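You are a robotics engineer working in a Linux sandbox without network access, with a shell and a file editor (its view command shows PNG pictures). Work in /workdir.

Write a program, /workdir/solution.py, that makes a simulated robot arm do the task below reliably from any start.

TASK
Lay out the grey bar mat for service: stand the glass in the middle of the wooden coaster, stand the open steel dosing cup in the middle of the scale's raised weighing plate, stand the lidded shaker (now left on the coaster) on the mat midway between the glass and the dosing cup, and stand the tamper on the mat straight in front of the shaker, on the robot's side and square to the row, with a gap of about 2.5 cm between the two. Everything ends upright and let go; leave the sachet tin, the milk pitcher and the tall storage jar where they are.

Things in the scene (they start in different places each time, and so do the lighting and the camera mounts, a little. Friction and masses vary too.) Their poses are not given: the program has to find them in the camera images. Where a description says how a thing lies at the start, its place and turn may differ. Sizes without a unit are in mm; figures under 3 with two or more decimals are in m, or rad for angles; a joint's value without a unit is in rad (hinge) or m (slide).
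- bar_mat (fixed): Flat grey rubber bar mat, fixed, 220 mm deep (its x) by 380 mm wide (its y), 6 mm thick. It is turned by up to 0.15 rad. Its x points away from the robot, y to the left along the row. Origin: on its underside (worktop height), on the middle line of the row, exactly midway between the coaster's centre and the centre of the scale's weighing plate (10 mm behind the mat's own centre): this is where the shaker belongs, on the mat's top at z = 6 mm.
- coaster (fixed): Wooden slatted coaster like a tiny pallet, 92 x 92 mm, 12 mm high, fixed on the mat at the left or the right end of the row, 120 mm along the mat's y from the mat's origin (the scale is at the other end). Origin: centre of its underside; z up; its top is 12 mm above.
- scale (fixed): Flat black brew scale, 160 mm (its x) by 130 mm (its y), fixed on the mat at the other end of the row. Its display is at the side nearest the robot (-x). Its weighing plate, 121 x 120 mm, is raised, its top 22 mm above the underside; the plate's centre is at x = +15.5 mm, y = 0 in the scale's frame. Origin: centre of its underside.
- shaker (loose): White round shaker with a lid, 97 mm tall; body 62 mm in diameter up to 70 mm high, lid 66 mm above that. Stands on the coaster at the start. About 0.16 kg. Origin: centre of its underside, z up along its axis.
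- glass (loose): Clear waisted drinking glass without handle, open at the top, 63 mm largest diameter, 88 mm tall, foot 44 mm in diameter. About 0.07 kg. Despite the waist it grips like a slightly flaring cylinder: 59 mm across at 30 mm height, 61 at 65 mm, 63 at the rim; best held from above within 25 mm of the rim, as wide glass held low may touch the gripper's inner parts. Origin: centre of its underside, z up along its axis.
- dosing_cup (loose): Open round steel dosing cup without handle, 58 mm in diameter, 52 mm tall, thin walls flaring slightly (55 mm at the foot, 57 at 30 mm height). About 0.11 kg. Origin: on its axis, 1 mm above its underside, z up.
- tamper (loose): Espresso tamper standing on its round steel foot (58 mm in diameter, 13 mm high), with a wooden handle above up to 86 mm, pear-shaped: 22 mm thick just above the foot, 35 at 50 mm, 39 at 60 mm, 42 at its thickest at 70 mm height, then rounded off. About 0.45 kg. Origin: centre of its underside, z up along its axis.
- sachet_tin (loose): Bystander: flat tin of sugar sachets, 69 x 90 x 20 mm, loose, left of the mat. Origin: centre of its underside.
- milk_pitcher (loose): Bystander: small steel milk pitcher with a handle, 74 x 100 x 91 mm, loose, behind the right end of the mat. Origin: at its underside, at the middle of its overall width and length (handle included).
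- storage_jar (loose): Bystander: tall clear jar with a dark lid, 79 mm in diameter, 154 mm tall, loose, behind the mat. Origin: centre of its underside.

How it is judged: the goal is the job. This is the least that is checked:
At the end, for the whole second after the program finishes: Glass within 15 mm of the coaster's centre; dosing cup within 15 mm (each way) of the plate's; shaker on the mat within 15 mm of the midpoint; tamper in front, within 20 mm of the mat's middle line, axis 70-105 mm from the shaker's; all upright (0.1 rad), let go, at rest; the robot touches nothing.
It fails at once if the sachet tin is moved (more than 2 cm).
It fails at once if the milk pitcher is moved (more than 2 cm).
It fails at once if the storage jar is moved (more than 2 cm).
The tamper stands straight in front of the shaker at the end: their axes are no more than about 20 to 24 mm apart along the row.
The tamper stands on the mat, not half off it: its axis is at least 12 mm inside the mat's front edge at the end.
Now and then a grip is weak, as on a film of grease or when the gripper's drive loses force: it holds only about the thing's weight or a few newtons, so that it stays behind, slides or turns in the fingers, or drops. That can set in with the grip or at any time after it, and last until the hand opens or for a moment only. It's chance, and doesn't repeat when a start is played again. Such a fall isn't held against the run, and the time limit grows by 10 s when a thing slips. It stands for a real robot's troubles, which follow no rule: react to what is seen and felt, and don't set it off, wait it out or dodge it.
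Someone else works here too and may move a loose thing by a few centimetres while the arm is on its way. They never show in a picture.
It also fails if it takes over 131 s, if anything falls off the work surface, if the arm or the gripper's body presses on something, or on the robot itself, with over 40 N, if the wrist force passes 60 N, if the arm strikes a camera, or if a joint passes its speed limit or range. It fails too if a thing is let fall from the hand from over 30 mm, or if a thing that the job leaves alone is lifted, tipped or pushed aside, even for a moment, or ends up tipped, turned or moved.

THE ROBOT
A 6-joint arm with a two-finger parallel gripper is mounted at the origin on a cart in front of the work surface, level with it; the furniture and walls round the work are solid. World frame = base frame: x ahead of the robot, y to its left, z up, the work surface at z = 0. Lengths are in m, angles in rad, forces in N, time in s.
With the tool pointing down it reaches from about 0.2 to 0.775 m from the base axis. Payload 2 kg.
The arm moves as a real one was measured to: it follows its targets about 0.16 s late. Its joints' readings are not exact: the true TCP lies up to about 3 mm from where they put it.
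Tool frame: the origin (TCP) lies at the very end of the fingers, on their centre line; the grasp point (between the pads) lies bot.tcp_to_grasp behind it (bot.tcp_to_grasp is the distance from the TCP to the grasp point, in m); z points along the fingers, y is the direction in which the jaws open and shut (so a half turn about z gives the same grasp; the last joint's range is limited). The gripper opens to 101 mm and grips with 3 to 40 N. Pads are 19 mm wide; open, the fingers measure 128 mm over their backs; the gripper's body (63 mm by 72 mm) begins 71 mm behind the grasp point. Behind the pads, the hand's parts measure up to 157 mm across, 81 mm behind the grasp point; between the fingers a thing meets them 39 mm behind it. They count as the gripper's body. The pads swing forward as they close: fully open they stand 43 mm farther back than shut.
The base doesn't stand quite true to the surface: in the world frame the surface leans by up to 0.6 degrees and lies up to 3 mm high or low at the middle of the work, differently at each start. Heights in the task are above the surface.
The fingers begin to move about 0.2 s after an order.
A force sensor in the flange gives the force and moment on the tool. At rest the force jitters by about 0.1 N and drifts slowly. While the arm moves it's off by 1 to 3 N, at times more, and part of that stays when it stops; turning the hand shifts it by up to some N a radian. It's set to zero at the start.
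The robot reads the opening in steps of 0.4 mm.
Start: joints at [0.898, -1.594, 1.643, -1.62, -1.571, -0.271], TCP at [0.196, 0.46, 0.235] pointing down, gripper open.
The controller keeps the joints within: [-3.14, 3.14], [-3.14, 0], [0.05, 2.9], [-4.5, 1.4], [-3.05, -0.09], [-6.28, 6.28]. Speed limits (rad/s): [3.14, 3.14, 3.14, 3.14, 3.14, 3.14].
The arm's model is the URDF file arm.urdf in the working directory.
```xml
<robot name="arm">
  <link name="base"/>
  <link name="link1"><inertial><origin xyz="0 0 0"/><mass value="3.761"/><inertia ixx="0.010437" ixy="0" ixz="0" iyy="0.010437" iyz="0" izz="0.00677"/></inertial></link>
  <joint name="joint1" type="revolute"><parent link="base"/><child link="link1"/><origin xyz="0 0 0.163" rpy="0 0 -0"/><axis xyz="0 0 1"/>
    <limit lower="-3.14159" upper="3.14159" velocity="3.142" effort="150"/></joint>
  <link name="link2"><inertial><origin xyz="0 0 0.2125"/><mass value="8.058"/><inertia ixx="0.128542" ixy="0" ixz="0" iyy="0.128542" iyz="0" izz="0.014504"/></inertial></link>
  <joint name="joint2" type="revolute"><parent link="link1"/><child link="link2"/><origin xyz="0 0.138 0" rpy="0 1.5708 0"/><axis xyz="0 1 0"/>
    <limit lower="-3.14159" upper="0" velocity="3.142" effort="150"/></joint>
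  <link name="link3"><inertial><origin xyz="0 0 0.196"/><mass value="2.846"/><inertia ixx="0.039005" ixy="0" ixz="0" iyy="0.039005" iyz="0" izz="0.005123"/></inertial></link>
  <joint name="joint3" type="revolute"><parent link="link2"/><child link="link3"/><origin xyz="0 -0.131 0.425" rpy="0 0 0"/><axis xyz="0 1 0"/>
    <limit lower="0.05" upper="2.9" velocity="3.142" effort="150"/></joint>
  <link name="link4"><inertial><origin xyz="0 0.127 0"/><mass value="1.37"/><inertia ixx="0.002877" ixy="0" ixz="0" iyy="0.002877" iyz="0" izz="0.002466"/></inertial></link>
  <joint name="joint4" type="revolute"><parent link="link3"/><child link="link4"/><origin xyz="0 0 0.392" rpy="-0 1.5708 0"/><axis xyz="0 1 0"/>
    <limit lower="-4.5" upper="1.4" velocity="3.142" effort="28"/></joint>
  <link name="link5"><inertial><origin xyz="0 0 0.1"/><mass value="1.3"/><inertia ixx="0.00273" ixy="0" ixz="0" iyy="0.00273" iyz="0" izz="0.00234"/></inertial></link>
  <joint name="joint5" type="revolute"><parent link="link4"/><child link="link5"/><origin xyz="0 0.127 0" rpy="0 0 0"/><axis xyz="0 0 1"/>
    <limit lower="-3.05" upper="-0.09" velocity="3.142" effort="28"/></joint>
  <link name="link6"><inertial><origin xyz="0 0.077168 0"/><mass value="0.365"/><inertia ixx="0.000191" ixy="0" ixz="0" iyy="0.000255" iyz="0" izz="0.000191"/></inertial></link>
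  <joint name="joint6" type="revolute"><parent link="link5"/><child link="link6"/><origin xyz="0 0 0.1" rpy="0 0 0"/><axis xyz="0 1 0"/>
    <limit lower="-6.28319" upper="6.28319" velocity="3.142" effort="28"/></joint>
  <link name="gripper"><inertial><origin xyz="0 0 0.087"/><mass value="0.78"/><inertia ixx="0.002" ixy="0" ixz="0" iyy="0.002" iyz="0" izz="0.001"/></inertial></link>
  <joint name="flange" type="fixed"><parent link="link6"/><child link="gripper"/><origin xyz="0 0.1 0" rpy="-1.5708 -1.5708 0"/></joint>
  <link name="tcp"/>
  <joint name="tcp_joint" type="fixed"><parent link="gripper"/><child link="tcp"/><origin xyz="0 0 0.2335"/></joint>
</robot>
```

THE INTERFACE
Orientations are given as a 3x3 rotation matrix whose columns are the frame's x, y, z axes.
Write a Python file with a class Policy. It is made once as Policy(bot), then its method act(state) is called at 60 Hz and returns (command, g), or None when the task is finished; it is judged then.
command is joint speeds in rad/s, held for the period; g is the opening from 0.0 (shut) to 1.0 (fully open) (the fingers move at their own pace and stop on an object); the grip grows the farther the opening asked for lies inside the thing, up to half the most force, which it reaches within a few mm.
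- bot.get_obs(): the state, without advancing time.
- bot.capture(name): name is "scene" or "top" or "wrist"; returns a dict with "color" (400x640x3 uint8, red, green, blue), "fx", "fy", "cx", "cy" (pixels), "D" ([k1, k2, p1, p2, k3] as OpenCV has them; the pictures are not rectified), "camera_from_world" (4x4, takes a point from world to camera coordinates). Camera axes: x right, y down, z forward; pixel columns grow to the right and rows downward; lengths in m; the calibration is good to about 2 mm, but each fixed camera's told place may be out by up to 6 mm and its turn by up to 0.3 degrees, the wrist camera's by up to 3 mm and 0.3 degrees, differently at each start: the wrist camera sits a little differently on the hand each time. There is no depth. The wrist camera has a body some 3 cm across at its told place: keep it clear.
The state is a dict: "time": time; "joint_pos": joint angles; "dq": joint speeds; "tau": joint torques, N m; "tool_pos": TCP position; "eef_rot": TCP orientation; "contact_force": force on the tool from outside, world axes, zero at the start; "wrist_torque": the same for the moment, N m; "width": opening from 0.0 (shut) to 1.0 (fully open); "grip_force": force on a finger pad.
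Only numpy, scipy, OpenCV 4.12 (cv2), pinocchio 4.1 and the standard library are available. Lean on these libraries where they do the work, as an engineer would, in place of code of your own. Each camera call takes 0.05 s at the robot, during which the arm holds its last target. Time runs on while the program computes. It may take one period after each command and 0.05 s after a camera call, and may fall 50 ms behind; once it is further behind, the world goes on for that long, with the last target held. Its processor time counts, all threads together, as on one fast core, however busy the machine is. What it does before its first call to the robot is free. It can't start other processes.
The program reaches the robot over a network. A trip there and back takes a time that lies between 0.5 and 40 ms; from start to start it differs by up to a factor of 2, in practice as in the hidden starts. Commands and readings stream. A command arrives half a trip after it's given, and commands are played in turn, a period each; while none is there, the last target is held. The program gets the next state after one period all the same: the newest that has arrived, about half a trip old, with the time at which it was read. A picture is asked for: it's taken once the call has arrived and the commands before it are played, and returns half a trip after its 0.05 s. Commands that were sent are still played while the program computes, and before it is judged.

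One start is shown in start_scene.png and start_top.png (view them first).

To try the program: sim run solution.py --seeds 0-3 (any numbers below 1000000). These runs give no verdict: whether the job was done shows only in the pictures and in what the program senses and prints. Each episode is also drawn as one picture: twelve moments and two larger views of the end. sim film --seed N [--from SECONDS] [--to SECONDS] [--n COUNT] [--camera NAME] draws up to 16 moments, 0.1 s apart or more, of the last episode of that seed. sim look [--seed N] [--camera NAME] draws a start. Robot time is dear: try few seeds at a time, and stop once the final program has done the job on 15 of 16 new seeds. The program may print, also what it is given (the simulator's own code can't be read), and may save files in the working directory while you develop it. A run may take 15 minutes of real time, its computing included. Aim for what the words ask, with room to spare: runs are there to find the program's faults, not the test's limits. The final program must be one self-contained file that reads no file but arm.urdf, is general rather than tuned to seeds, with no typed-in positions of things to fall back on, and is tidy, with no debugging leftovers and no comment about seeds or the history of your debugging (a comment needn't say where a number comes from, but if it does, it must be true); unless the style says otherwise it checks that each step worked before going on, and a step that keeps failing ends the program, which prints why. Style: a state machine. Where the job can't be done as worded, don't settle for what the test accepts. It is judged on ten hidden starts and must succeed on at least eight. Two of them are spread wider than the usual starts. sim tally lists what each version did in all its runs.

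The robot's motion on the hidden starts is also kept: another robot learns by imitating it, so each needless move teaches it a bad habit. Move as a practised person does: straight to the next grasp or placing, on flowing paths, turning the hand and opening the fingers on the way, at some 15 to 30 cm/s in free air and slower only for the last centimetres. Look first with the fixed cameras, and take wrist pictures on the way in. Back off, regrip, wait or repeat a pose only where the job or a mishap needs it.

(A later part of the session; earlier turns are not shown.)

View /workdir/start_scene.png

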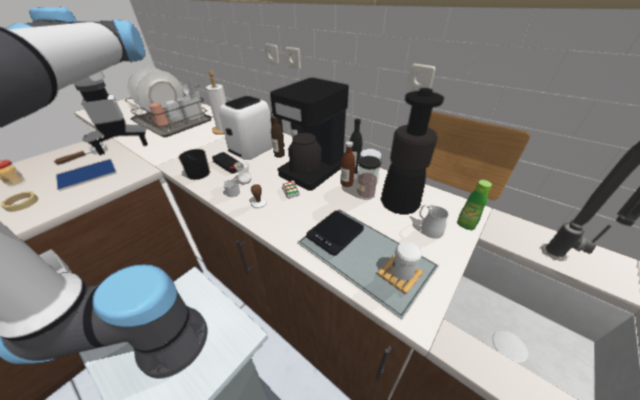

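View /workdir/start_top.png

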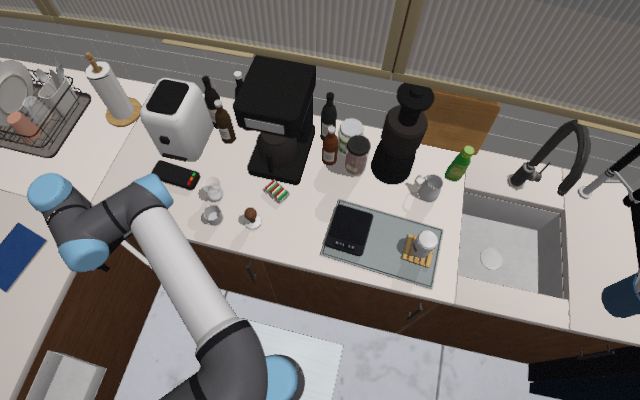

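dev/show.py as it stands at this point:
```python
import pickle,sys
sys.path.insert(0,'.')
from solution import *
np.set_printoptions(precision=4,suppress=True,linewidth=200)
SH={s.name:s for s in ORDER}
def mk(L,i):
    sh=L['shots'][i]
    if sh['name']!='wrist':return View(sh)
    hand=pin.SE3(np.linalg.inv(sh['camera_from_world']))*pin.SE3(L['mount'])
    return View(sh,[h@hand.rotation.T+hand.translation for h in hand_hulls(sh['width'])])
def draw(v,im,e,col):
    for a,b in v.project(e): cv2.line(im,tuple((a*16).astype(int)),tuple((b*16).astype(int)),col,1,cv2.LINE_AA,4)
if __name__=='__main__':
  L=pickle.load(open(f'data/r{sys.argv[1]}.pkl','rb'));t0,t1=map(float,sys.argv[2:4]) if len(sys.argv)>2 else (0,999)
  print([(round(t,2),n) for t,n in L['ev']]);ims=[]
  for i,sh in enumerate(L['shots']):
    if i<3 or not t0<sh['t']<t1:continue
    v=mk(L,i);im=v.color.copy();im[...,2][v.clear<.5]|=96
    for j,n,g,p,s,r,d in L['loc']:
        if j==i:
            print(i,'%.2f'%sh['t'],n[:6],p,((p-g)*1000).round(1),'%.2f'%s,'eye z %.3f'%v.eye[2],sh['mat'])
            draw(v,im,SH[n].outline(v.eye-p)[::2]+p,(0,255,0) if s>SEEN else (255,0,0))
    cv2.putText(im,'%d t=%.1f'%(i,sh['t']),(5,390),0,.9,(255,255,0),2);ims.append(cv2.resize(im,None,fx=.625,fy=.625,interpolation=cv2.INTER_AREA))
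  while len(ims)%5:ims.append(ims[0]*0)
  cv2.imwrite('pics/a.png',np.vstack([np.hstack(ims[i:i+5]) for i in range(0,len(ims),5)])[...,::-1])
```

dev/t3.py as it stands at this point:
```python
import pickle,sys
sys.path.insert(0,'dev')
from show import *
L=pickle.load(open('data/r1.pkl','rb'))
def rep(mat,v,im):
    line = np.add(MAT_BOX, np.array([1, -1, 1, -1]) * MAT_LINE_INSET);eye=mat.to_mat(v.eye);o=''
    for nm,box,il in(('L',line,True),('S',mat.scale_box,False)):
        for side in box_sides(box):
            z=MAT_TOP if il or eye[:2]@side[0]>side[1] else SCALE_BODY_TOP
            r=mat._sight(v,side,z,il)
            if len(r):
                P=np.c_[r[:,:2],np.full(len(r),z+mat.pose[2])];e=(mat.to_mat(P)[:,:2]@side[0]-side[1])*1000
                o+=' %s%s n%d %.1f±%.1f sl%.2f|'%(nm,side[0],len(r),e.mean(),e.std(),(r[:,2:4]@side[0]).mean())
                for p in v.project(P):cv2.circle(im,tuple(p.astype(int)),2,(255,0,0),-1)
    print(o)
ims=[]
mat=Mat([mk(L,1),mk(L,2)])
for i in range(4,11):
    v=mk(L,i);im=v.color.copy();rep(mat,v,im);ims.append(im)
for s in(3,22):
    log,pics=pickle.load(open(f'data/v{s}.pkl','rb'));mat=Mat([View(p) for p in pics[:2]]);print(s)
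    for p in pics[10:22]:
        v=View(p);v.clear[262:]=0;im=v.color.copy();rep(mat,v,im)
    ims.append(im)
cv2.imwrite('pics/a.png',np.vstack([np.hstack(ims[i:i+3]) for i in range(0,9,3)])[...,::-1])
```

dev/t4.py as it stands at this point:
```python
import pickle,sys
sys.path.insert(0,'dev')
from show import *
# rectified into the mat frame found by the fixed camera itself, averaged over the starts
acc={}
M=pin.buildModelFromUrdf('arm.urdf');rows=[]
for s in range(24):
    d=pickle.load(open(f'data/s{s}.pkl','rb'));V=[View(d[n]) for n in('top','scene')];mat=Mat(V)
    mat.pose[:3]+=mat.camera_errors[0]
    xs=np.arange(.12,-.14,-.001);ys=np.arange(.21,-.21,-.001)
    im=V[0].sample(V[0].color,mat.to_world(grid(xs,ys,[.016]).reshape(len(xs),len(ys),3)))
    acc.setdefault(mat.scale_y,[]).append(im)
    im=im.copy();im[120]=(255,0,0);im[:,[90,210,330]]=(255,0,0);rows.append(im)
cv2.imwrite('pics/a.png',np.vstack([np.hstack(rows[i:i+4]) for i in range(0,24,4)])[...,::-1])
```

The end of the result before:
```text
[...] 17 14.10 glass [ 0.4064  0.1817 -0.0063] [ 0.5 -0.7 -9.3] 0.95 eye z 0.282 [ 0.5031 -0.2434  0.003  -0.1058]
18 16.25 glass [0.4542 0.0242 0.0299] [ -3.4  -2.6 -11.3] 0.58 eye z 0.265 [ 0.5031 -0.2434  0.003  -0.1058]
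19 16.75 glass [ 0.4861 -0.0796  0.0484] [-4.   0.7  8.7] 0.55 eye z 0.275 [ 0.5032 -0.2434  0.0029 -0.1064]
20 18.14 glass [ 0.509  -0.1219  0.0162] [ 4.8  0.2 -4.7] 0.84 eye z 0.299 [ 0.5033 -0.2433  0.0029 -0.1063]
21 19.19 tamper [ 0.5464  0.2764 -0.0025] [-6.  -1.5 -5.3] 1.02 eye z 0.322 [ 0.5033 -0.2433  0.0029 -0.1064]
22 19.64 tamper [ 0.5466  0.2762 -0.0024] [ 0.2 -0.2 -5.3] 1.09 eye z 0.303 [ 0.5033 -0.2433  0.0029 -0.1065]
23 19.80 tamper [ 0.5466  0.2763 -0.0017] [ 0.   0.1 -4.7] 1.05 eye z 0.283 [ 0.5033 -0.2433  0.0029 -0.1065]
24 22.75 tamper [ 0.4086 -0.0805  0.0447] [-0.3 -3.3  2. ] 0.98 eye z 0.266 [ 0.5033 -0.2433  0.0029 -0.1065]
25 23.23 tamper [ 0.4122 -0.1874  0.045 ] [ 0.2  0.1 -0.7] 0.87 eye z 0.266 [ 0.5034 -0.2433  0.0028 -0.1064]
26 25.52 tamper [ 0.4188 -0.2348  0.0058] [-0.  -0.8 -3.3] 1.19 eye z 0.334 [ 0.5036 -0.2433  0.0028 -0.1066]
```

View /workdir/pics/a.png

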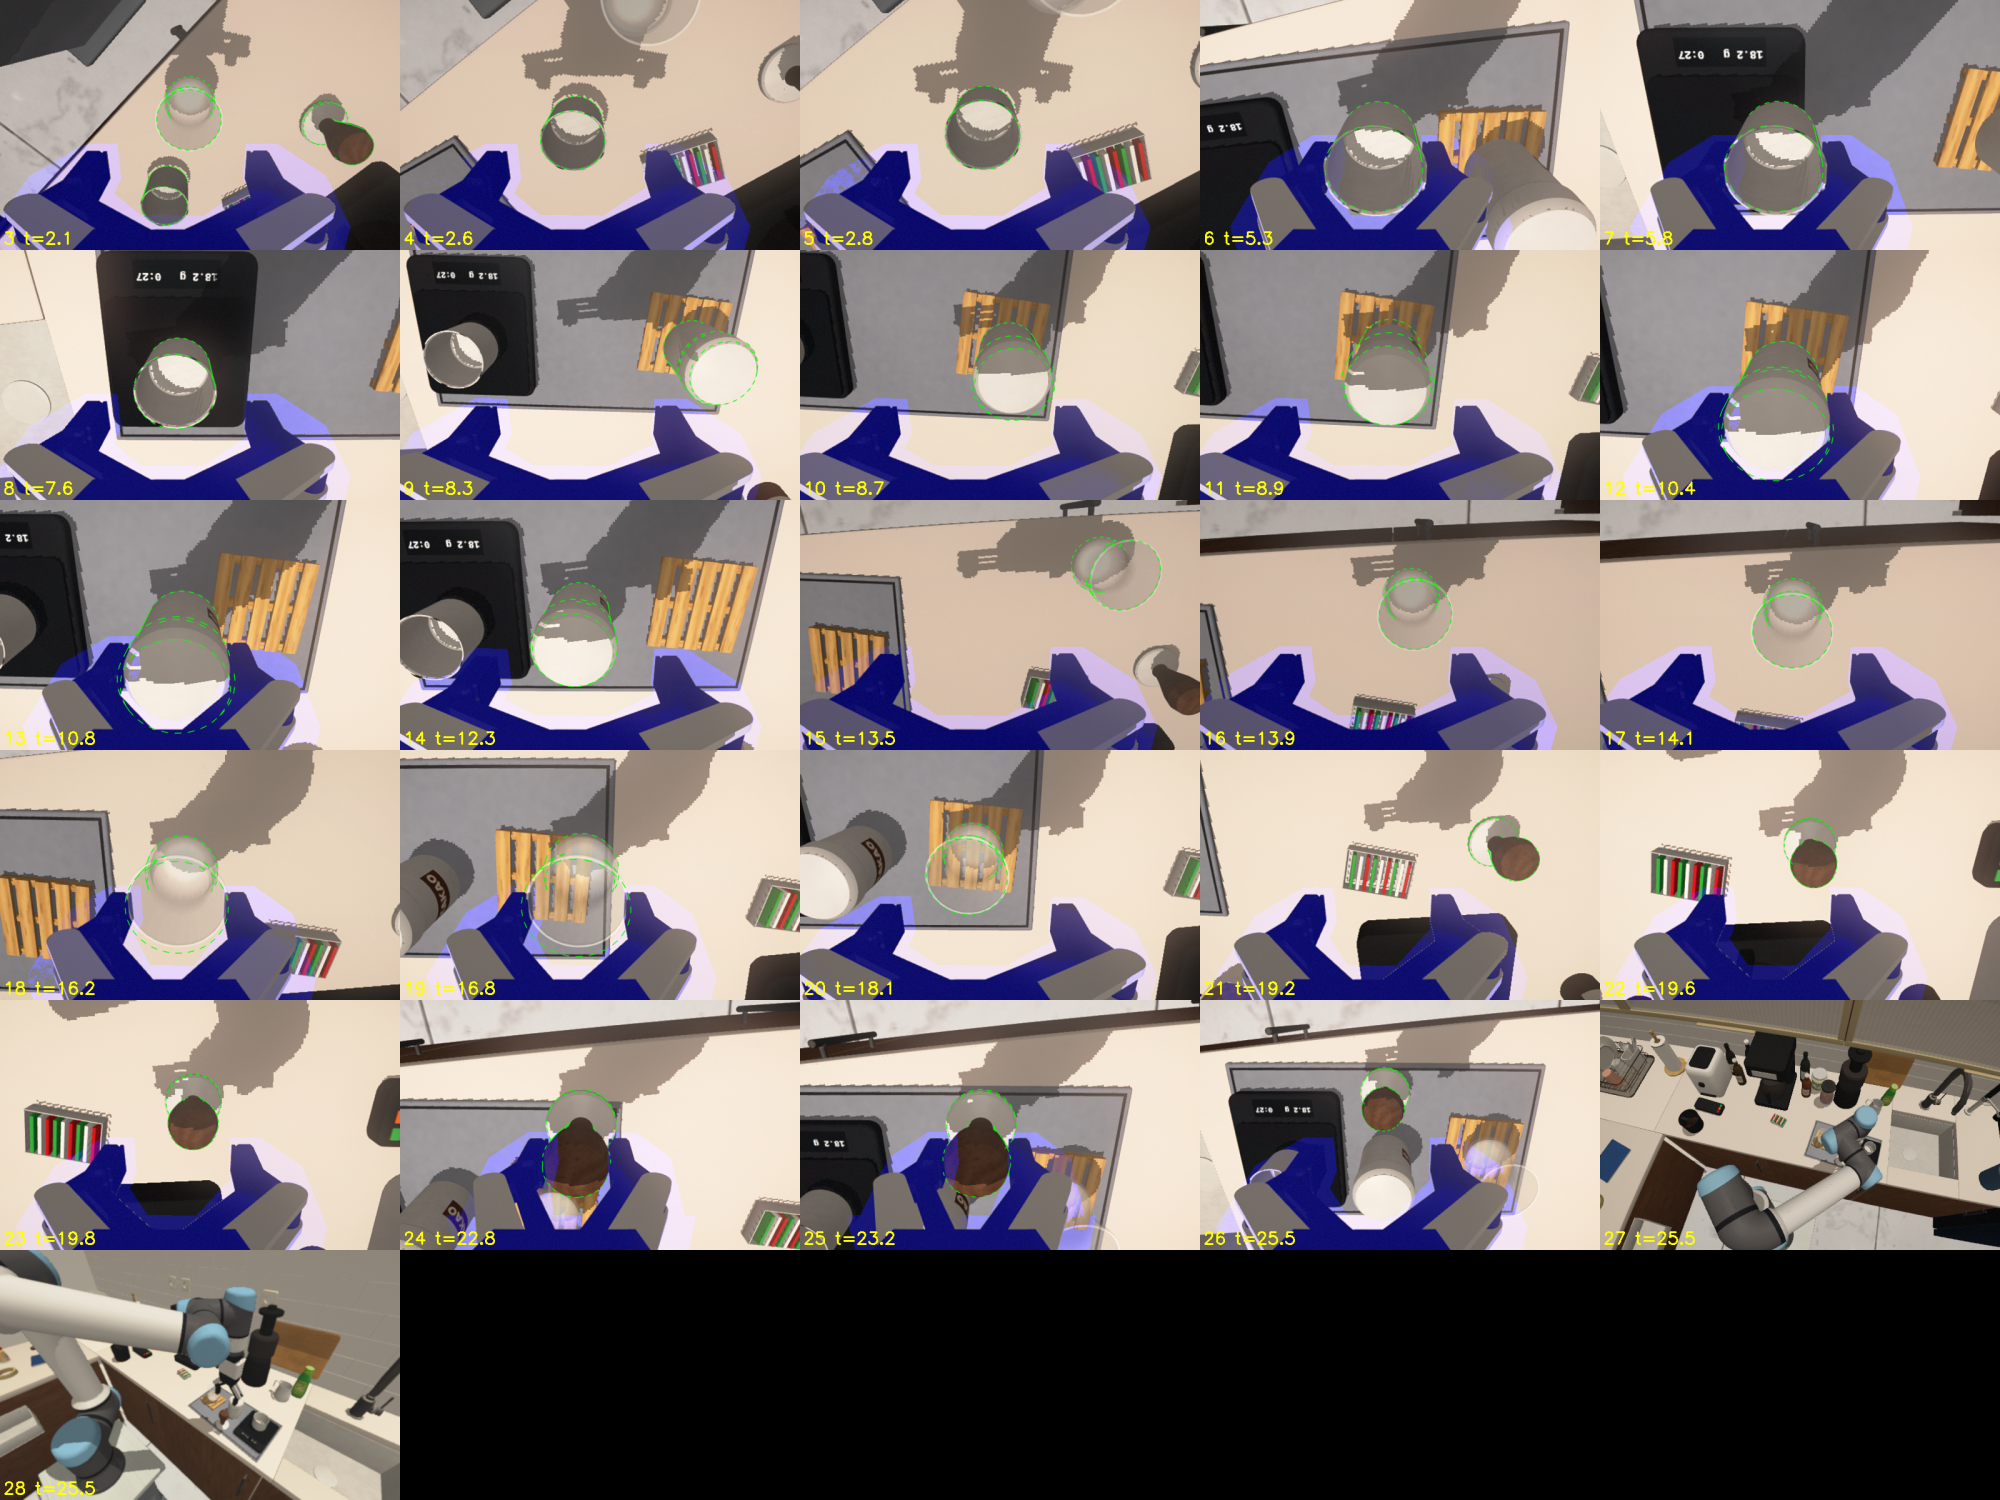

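```bash
cd /workdir; cat > dev/f.py <<'E'
import pickle,sys,numpy as np,cv2
L=pickle.load(open(f'data/r{sys.argv[1]}.pkl','rb'));t0,t1=map(float,sys.argv[2:4]) if len(sys.argv)>2 else (0,999)
S=[x for x in L['st'] if t0<=x[0]['time']<=t1];t=np.array([s['time'] for s,_,_ in S]);G=lambda k:np.array([s[k] for s,_,_ in S])
P=G('tool_pos');v=np.linalg.norm(np.gradient(P,axis=0),axis=1)/np.maximum(np.gradient(t),1e-3)
W=1900;H=200;im=np.full((H*6,W,3),255,np.uint8);X=(t-t[0])/(t[-1]-t[0])*(W-60)+55
for k,(n,Y) in enumerate((('xy',P[:,:2]),('z',np.c_[P[:,2],[p[2] for _,p,_ in S]]),('speed',v[:,None]),('F',G('contact_force')),('width',np.c_[G('width')*101,[o*1000 for _,_,o in S]]),('gripF',G('grip_force')[:,None]))):
    lo,hi=Y.min(),Y.max()+1e-9
    for j in range(5):
        y=int(k*H+H-8-j/4*(H-20));cv2.line(im,(50,y),(W,y),(230,)*3);cv2.putText(im,'%.3g'%(lo+j/4*(hi-lo)),(0,y),0,.4,(0,0,0))
    for c,y in zip(((0,0,255),(0,160,0),(255,0,0)),Y.T): cv2.polylines(im,[np.c_[X,k*H+H-8-(y-lo)/(hi-lo)*(H-20)].astype(np.int32)],False,c,1,cv2.LINE_AA)
    cv2.putText(im,n,(60,k*H+20),0,.6,(0,0,0))
for e,n in L['ev']:
    if t[0]<=e<=t[-1]:x=int(np.interp(e,t,X));cv2.line(im,(x,0),(x,H*6),(200,)*3);cv2.putText(im,n[:3]+'%.1f'%e,(x,H*2+12+12*(len(n)%3)),0,.4,(0,0,0))
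cv2.imwrite('pics/f.png',im)
E
python3 dev/f.py 1; cat > dev/t5.py <<'E'
import sys;sys.path.insert(0,'dev')
from show import *
L=pickle.load(open('data/r1.pkl','rb'));log,pics=pickle.load(open('data/v3.pkl','rb'));a=[p for p in pics if p['tag']=='still']
c=[L['shots'][9]['color'][60:300,400:640],L['shots'][20]['color'][70:310,0:240],a[3]['color'][40:280,40:280],L['shots'][15]['color'][0:240,380:620],L['shots'][18]['color'][100:340,170:410],L['shots'][19]['color'][100:340,170:410]]
c=[cv2.resize(x,None,fx=2.5,fy=2.5,interpolation=cv2.INTER_CUBIC) for x in c]
cv2.imwrite('pics/a.png',np.vstack([np.hstack(c[:3]),np.hstack(c[3:])])[...,::-1])
E
python3 dev/t5.py
```

View /workdir/pics/f.png

View /workdir/pics/a.png

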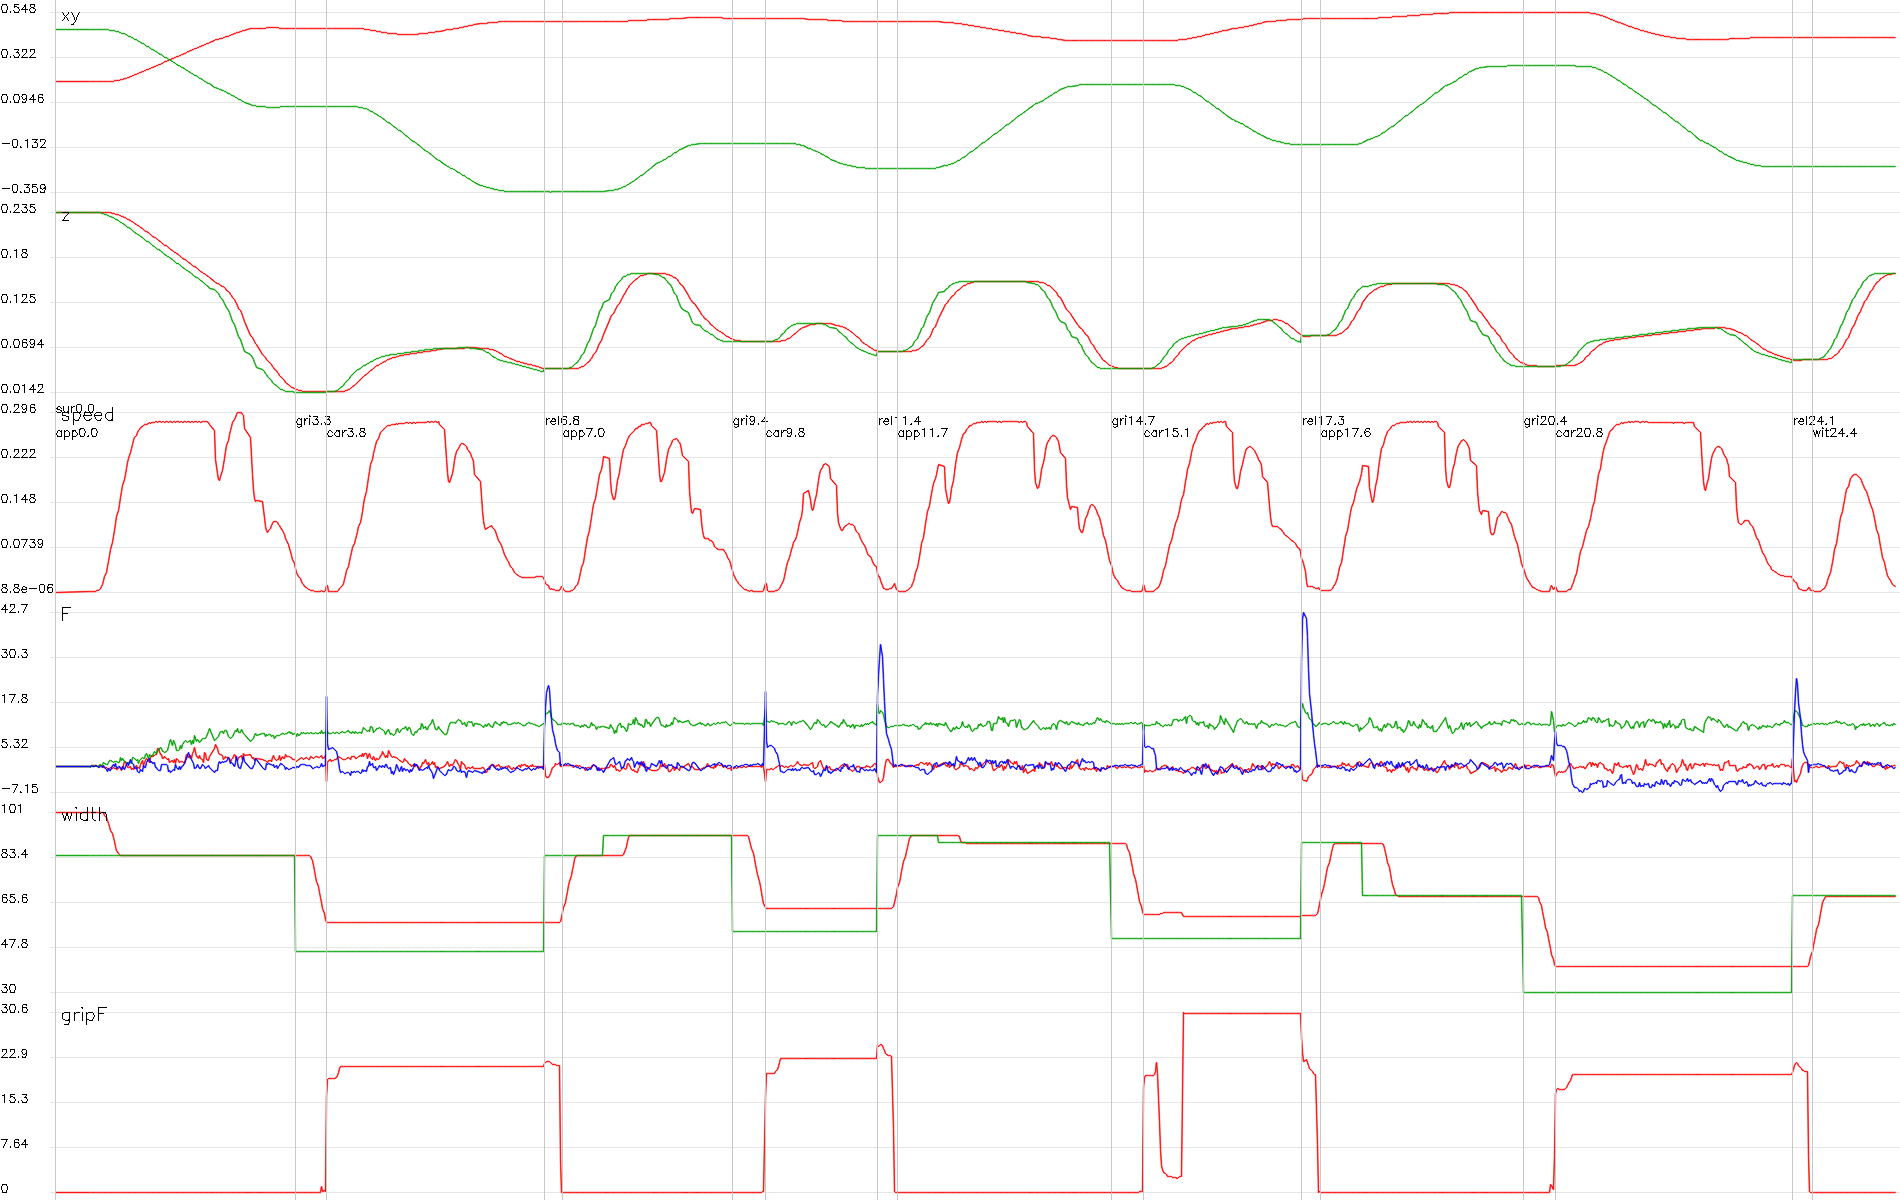

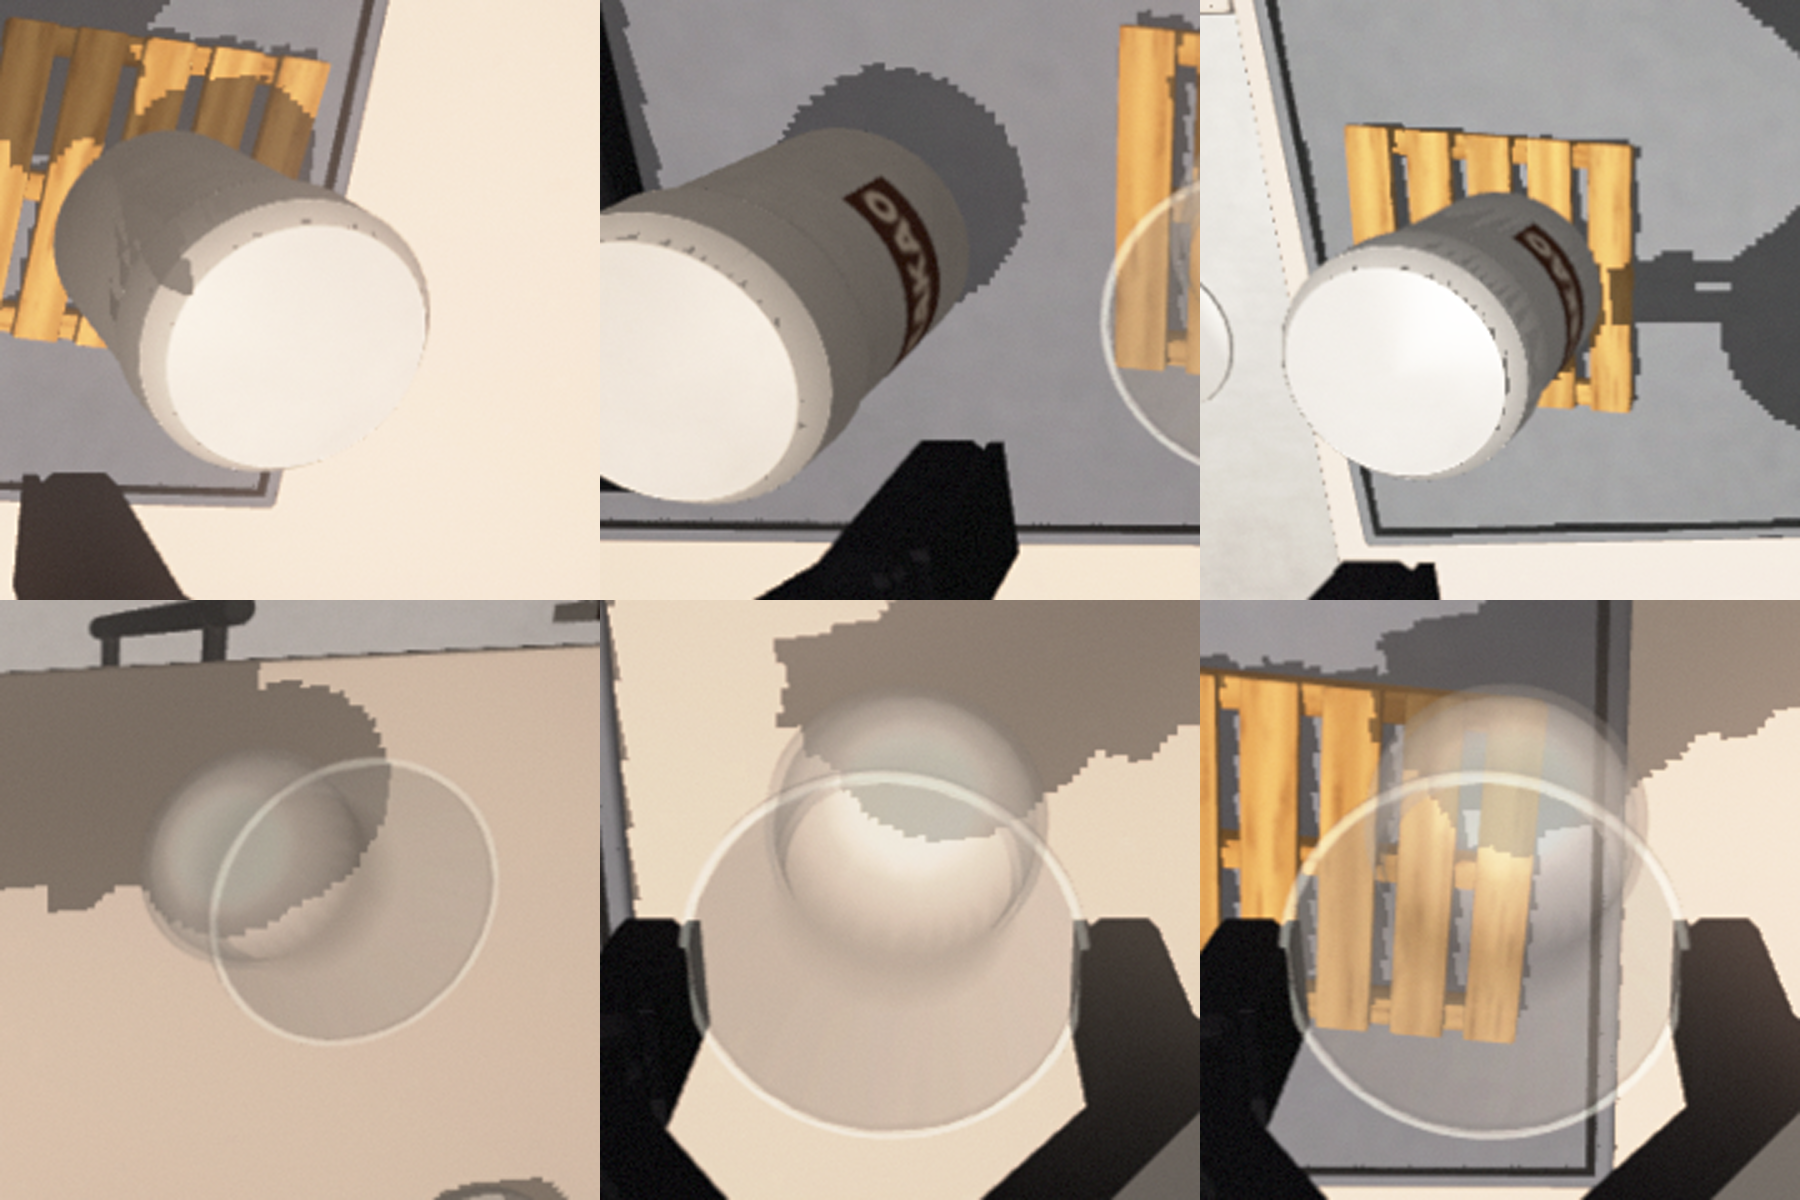

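```bash
cd /workdir; cat > dev/fit.py <<'E'
import sys;sys.path.insert(0,'dev')
from show import *
L=pickle.load(open('data/r1.pkl','rb'));z0=.002
G={'shaker':[([mk(L,i) for i in(9,10,11,8)],[.517,-.116,.018+z0]),([mk(L,i) for i in(14,20,26)],[.504,-.243,.006+z0])],
 'glass':[([mk(L,i) for i in(3,15,16,17)],[.406,.182,-.003]),([mk(L,i) for i in(20,26)],[.508,-.122,.018+z0])],
 'tamper':[([mk(L,i) for i in(3,21,22,23)],[.5465,.276,-.002]),([mk(L,26)],[.4188,-.2348,.008])],
 'cup':[([mk(L,i) for i in(3,4,5)],[.4664,.0715,-.001]),([mk(L,i) for i in(8,9,14)],[.498,-.362,.03])]}
for s,d in((3,{'shaker':((18,19,20,21),None)}),(22,{'shaker':((15,16,17,18,19,21),None)})):
    log,pics=pickle.load(open(f'data/v{s}.pkl','rb'));FV=[View(p) for p in pics[:2]];mat=Mat(FV);f=find_loose(FV,mat)
    W=[View(p) for p in pics[2:22]]
    for v in W[8:]:mat.refine(v)
    for n,sh in(('shaker',SHAKER),('glass',GLASS),('tamper',TAMPER),('cup',CUP)):
        p=f[sh][0].copy();p[2]+=mat.pose[2];vs=[];ps=[]
        for v in W[3:]:
            u=v.project(p+UP*sh.height)
            if 60<u[0]<580 and 50<u[1]<270 and (u[1]<220 or 190<u[0]<390):
                q,sc=locate(v,sh,p,.04,depth=.003)
                if sc>.5:vs.append(v);ps.append(q)
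        if len(vs)>1:G[n].append((vs[::max(1,len(vs)//4)],np.r_[np.median(ps,0)[:2],p[2]]))
FX={n:[] for n in G}
for s in range(0,24,2):
    d=pickle.load(open(f'data/s{s}.pkl','rb'));V=[View(d[n]) for n in('top','scene')];mat=Mat(V);f=find_loose(V,mat)
    for n,sh in(('shaker',SHAKER),('glass',GLASS),('tamper',TAMPER),('cup',CUP)):FX[n].append((V[1],f[sh][0]+mat.camera_errors[1]))
MOD={'shaker':(lambda x:[(x[0],0),(x[1],70),(x[2],70.5),(x[3],x[4]),(x[5],97)],[3,4],[31,31,32,32.5,89,28],False),
'glass':(lambda x:[(x[0],0),(x[1],8),(x[2],18),(x[3],28),(x[4],45),(x[5],56),(x[6],70),(x[7],88)],[7],[22,27,29.5,29,24.5,26,29.5,31],True),
'tamper':(lambda x:[(x[0],0),(x[0],x[1]),(11,14),(x[2],26),(x[3],50),(x[4],60),(x[5],70),(x[6],79),(x[7],86)],[1],[29,7,12,17.5,19.5,21,19.5,12],False),
'cup':(lambda x:[(x[0],0),(x[1],52)],[1],[27.5,28.7],False)}
for n in sys.argv[1:]:
    f,rims,x,cl=MOD[n];x=np.array(x,float);groups=[(v,np.array(p,float)) for v,p in G[n]]
    def ev(x,move=False):
        sh=Shape(n,f(x),rims,0,0,cl);t=[];u=[]
        for vs,p in groups:
            P=p+grid(span(.002,.0005),span(.002,.0005),span(.001,.001) if not move else span(.002,.001));sc=np.mean([v.match_shape(sh,P,v.sharp,96) for v in vs],0);t.append(sc.max())
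            if move:p[:]=P[sc.argmax()]
        for v,p in FX[n]:
            P=p+grid(span(.005,.00125),span(.005,.00125),[0]);sc=v.match_shape(sh,P,v.sharp,64);u.append(sc.max())
            if move:p[:]=P[sc.argmax()]
        return np.mean(t)*.65+np.mean(u)*.35,np.round(t,2),np.mean(u)
    print(n,ev(x,True),[p for _,p in groups])
    for st in(2,1,1,1,.5,.5,.25):
        b=ev(x,True)[0]
        for k in range(len(x)):
            for d in(st,-st):
                y=x.copy();y[k]+=d;c=ev(y)[0]
                if c>b:b,x=c,y;break
    print(n,x,ev(x),[p for _,p in groups],[p[2] for _,p in G[n]])
E
for n in shaker glass tamper cup; do python3 dev/fit.py $n > dev/fit_$n.txt & done; wait; cat dev/fit_*.txt
```

```text
cup (np.float32(0.9393574), array([1.  , 0.99, 0.9 , 0.97], dtype=float32), np.float32(0.89040154)) [array([0.4659, 0.072 , 0.001 ]), array([ 0.499 , -0.3635,  0.03  ]), array([0.4922, 0.187 , 0.0017]), array([ 0.478 ,  0.3727, -0.0019])]
cup [26.75 28.7 ] (np.float32(0.9637345), array([1.  , 1.01, 0.92, 1.07], dtype=float32), np.float32(0.8968532)) [array([0.4654, 0.0725, 0.002 ]), array([ 0.498 , -0.3615,  0.033 ]), array([0.4922, 0.187 , 0.0007]), array([ 0.478 ,  0.3727, -0.0019])] [-0.001, 0.03, np.float64(-0.0003295702363094329), np.float64(7.686118707413389e-05)]
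glass (np.float32(0.6176344), array([0.63, 0.58, 0.65], dtype=float32), np.float32(0.61951125)) [array([ 0.404,  0.183, -0.002]), array([ 0.508, -0.122,  0.018]), array([ 0.5112,  0.0581, -0.0019])]
glass [19.   26.   28.5  28.   27.5  28.25 29.   29.75] (np.float32(0.7433499), array([0.88, 0.74, 0.81], dtype=float32), np.float32(0.62145233)) [array([0.403, 0.182, 0.001]), array([ 0.507, -0.121,  0.019]), array([ 0.5107,  0.0591, -0.0029])] [-0.003, 0.019999999999999997, np.float64(7.686118707413389e-05)]
shaker (np.float32(0.6606441), array([0.54, 0.85, 0.83, 0.72], dtype=float32), np.float32(0.5229055)) [array([ 0.519, -0.116,  0.02 ]), array([ 0.505 , -0.2435,  0.007 ]), array([ 0.532 , -0.3958,  0.0157]), array([ 0.5277, -0.1398,  0.0181])]
shaker [29.75 32.25 28.25 32.   90.   28.  ] (np.float32(0.83608013), array([0.74, 1.03, 1.07, 0.99], dtype=float32), np.float32(0.60707384)) [array([ 0.52 , -0.116,  0.018]), array([ 0.505 , -0.2435,  0.006 ]), array([ 0.5315, -0.3953,  0.0147]), array([ 0.5287, -0.1403,  0.0151])] [0.019999999999999997, 0.008, np.float64(0.017670429763690567), np.float64(0.018076861187074134)]
tamper (np.float32(0.9878659), array([0.98, 1.19], dtype=float32), np.float32(0.80916554)) [array([ 0.5465,  0.2765, -0.003 ]), array([ 0.4188, -0.2348,  0.006 ])]
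tamper [29.5   2.25 11.75 17.5  19.   21.   19.5  12.5 ] (np.float32(1.0480083), array([1.05, 1.23], dtype=float32), np.float32(0.88430196)) [array([ 0.5465,  0.276 , -0.002 ]), array([ 0.4193, -0.2348,  0.005 ])] [-0.002, 0.008]
```

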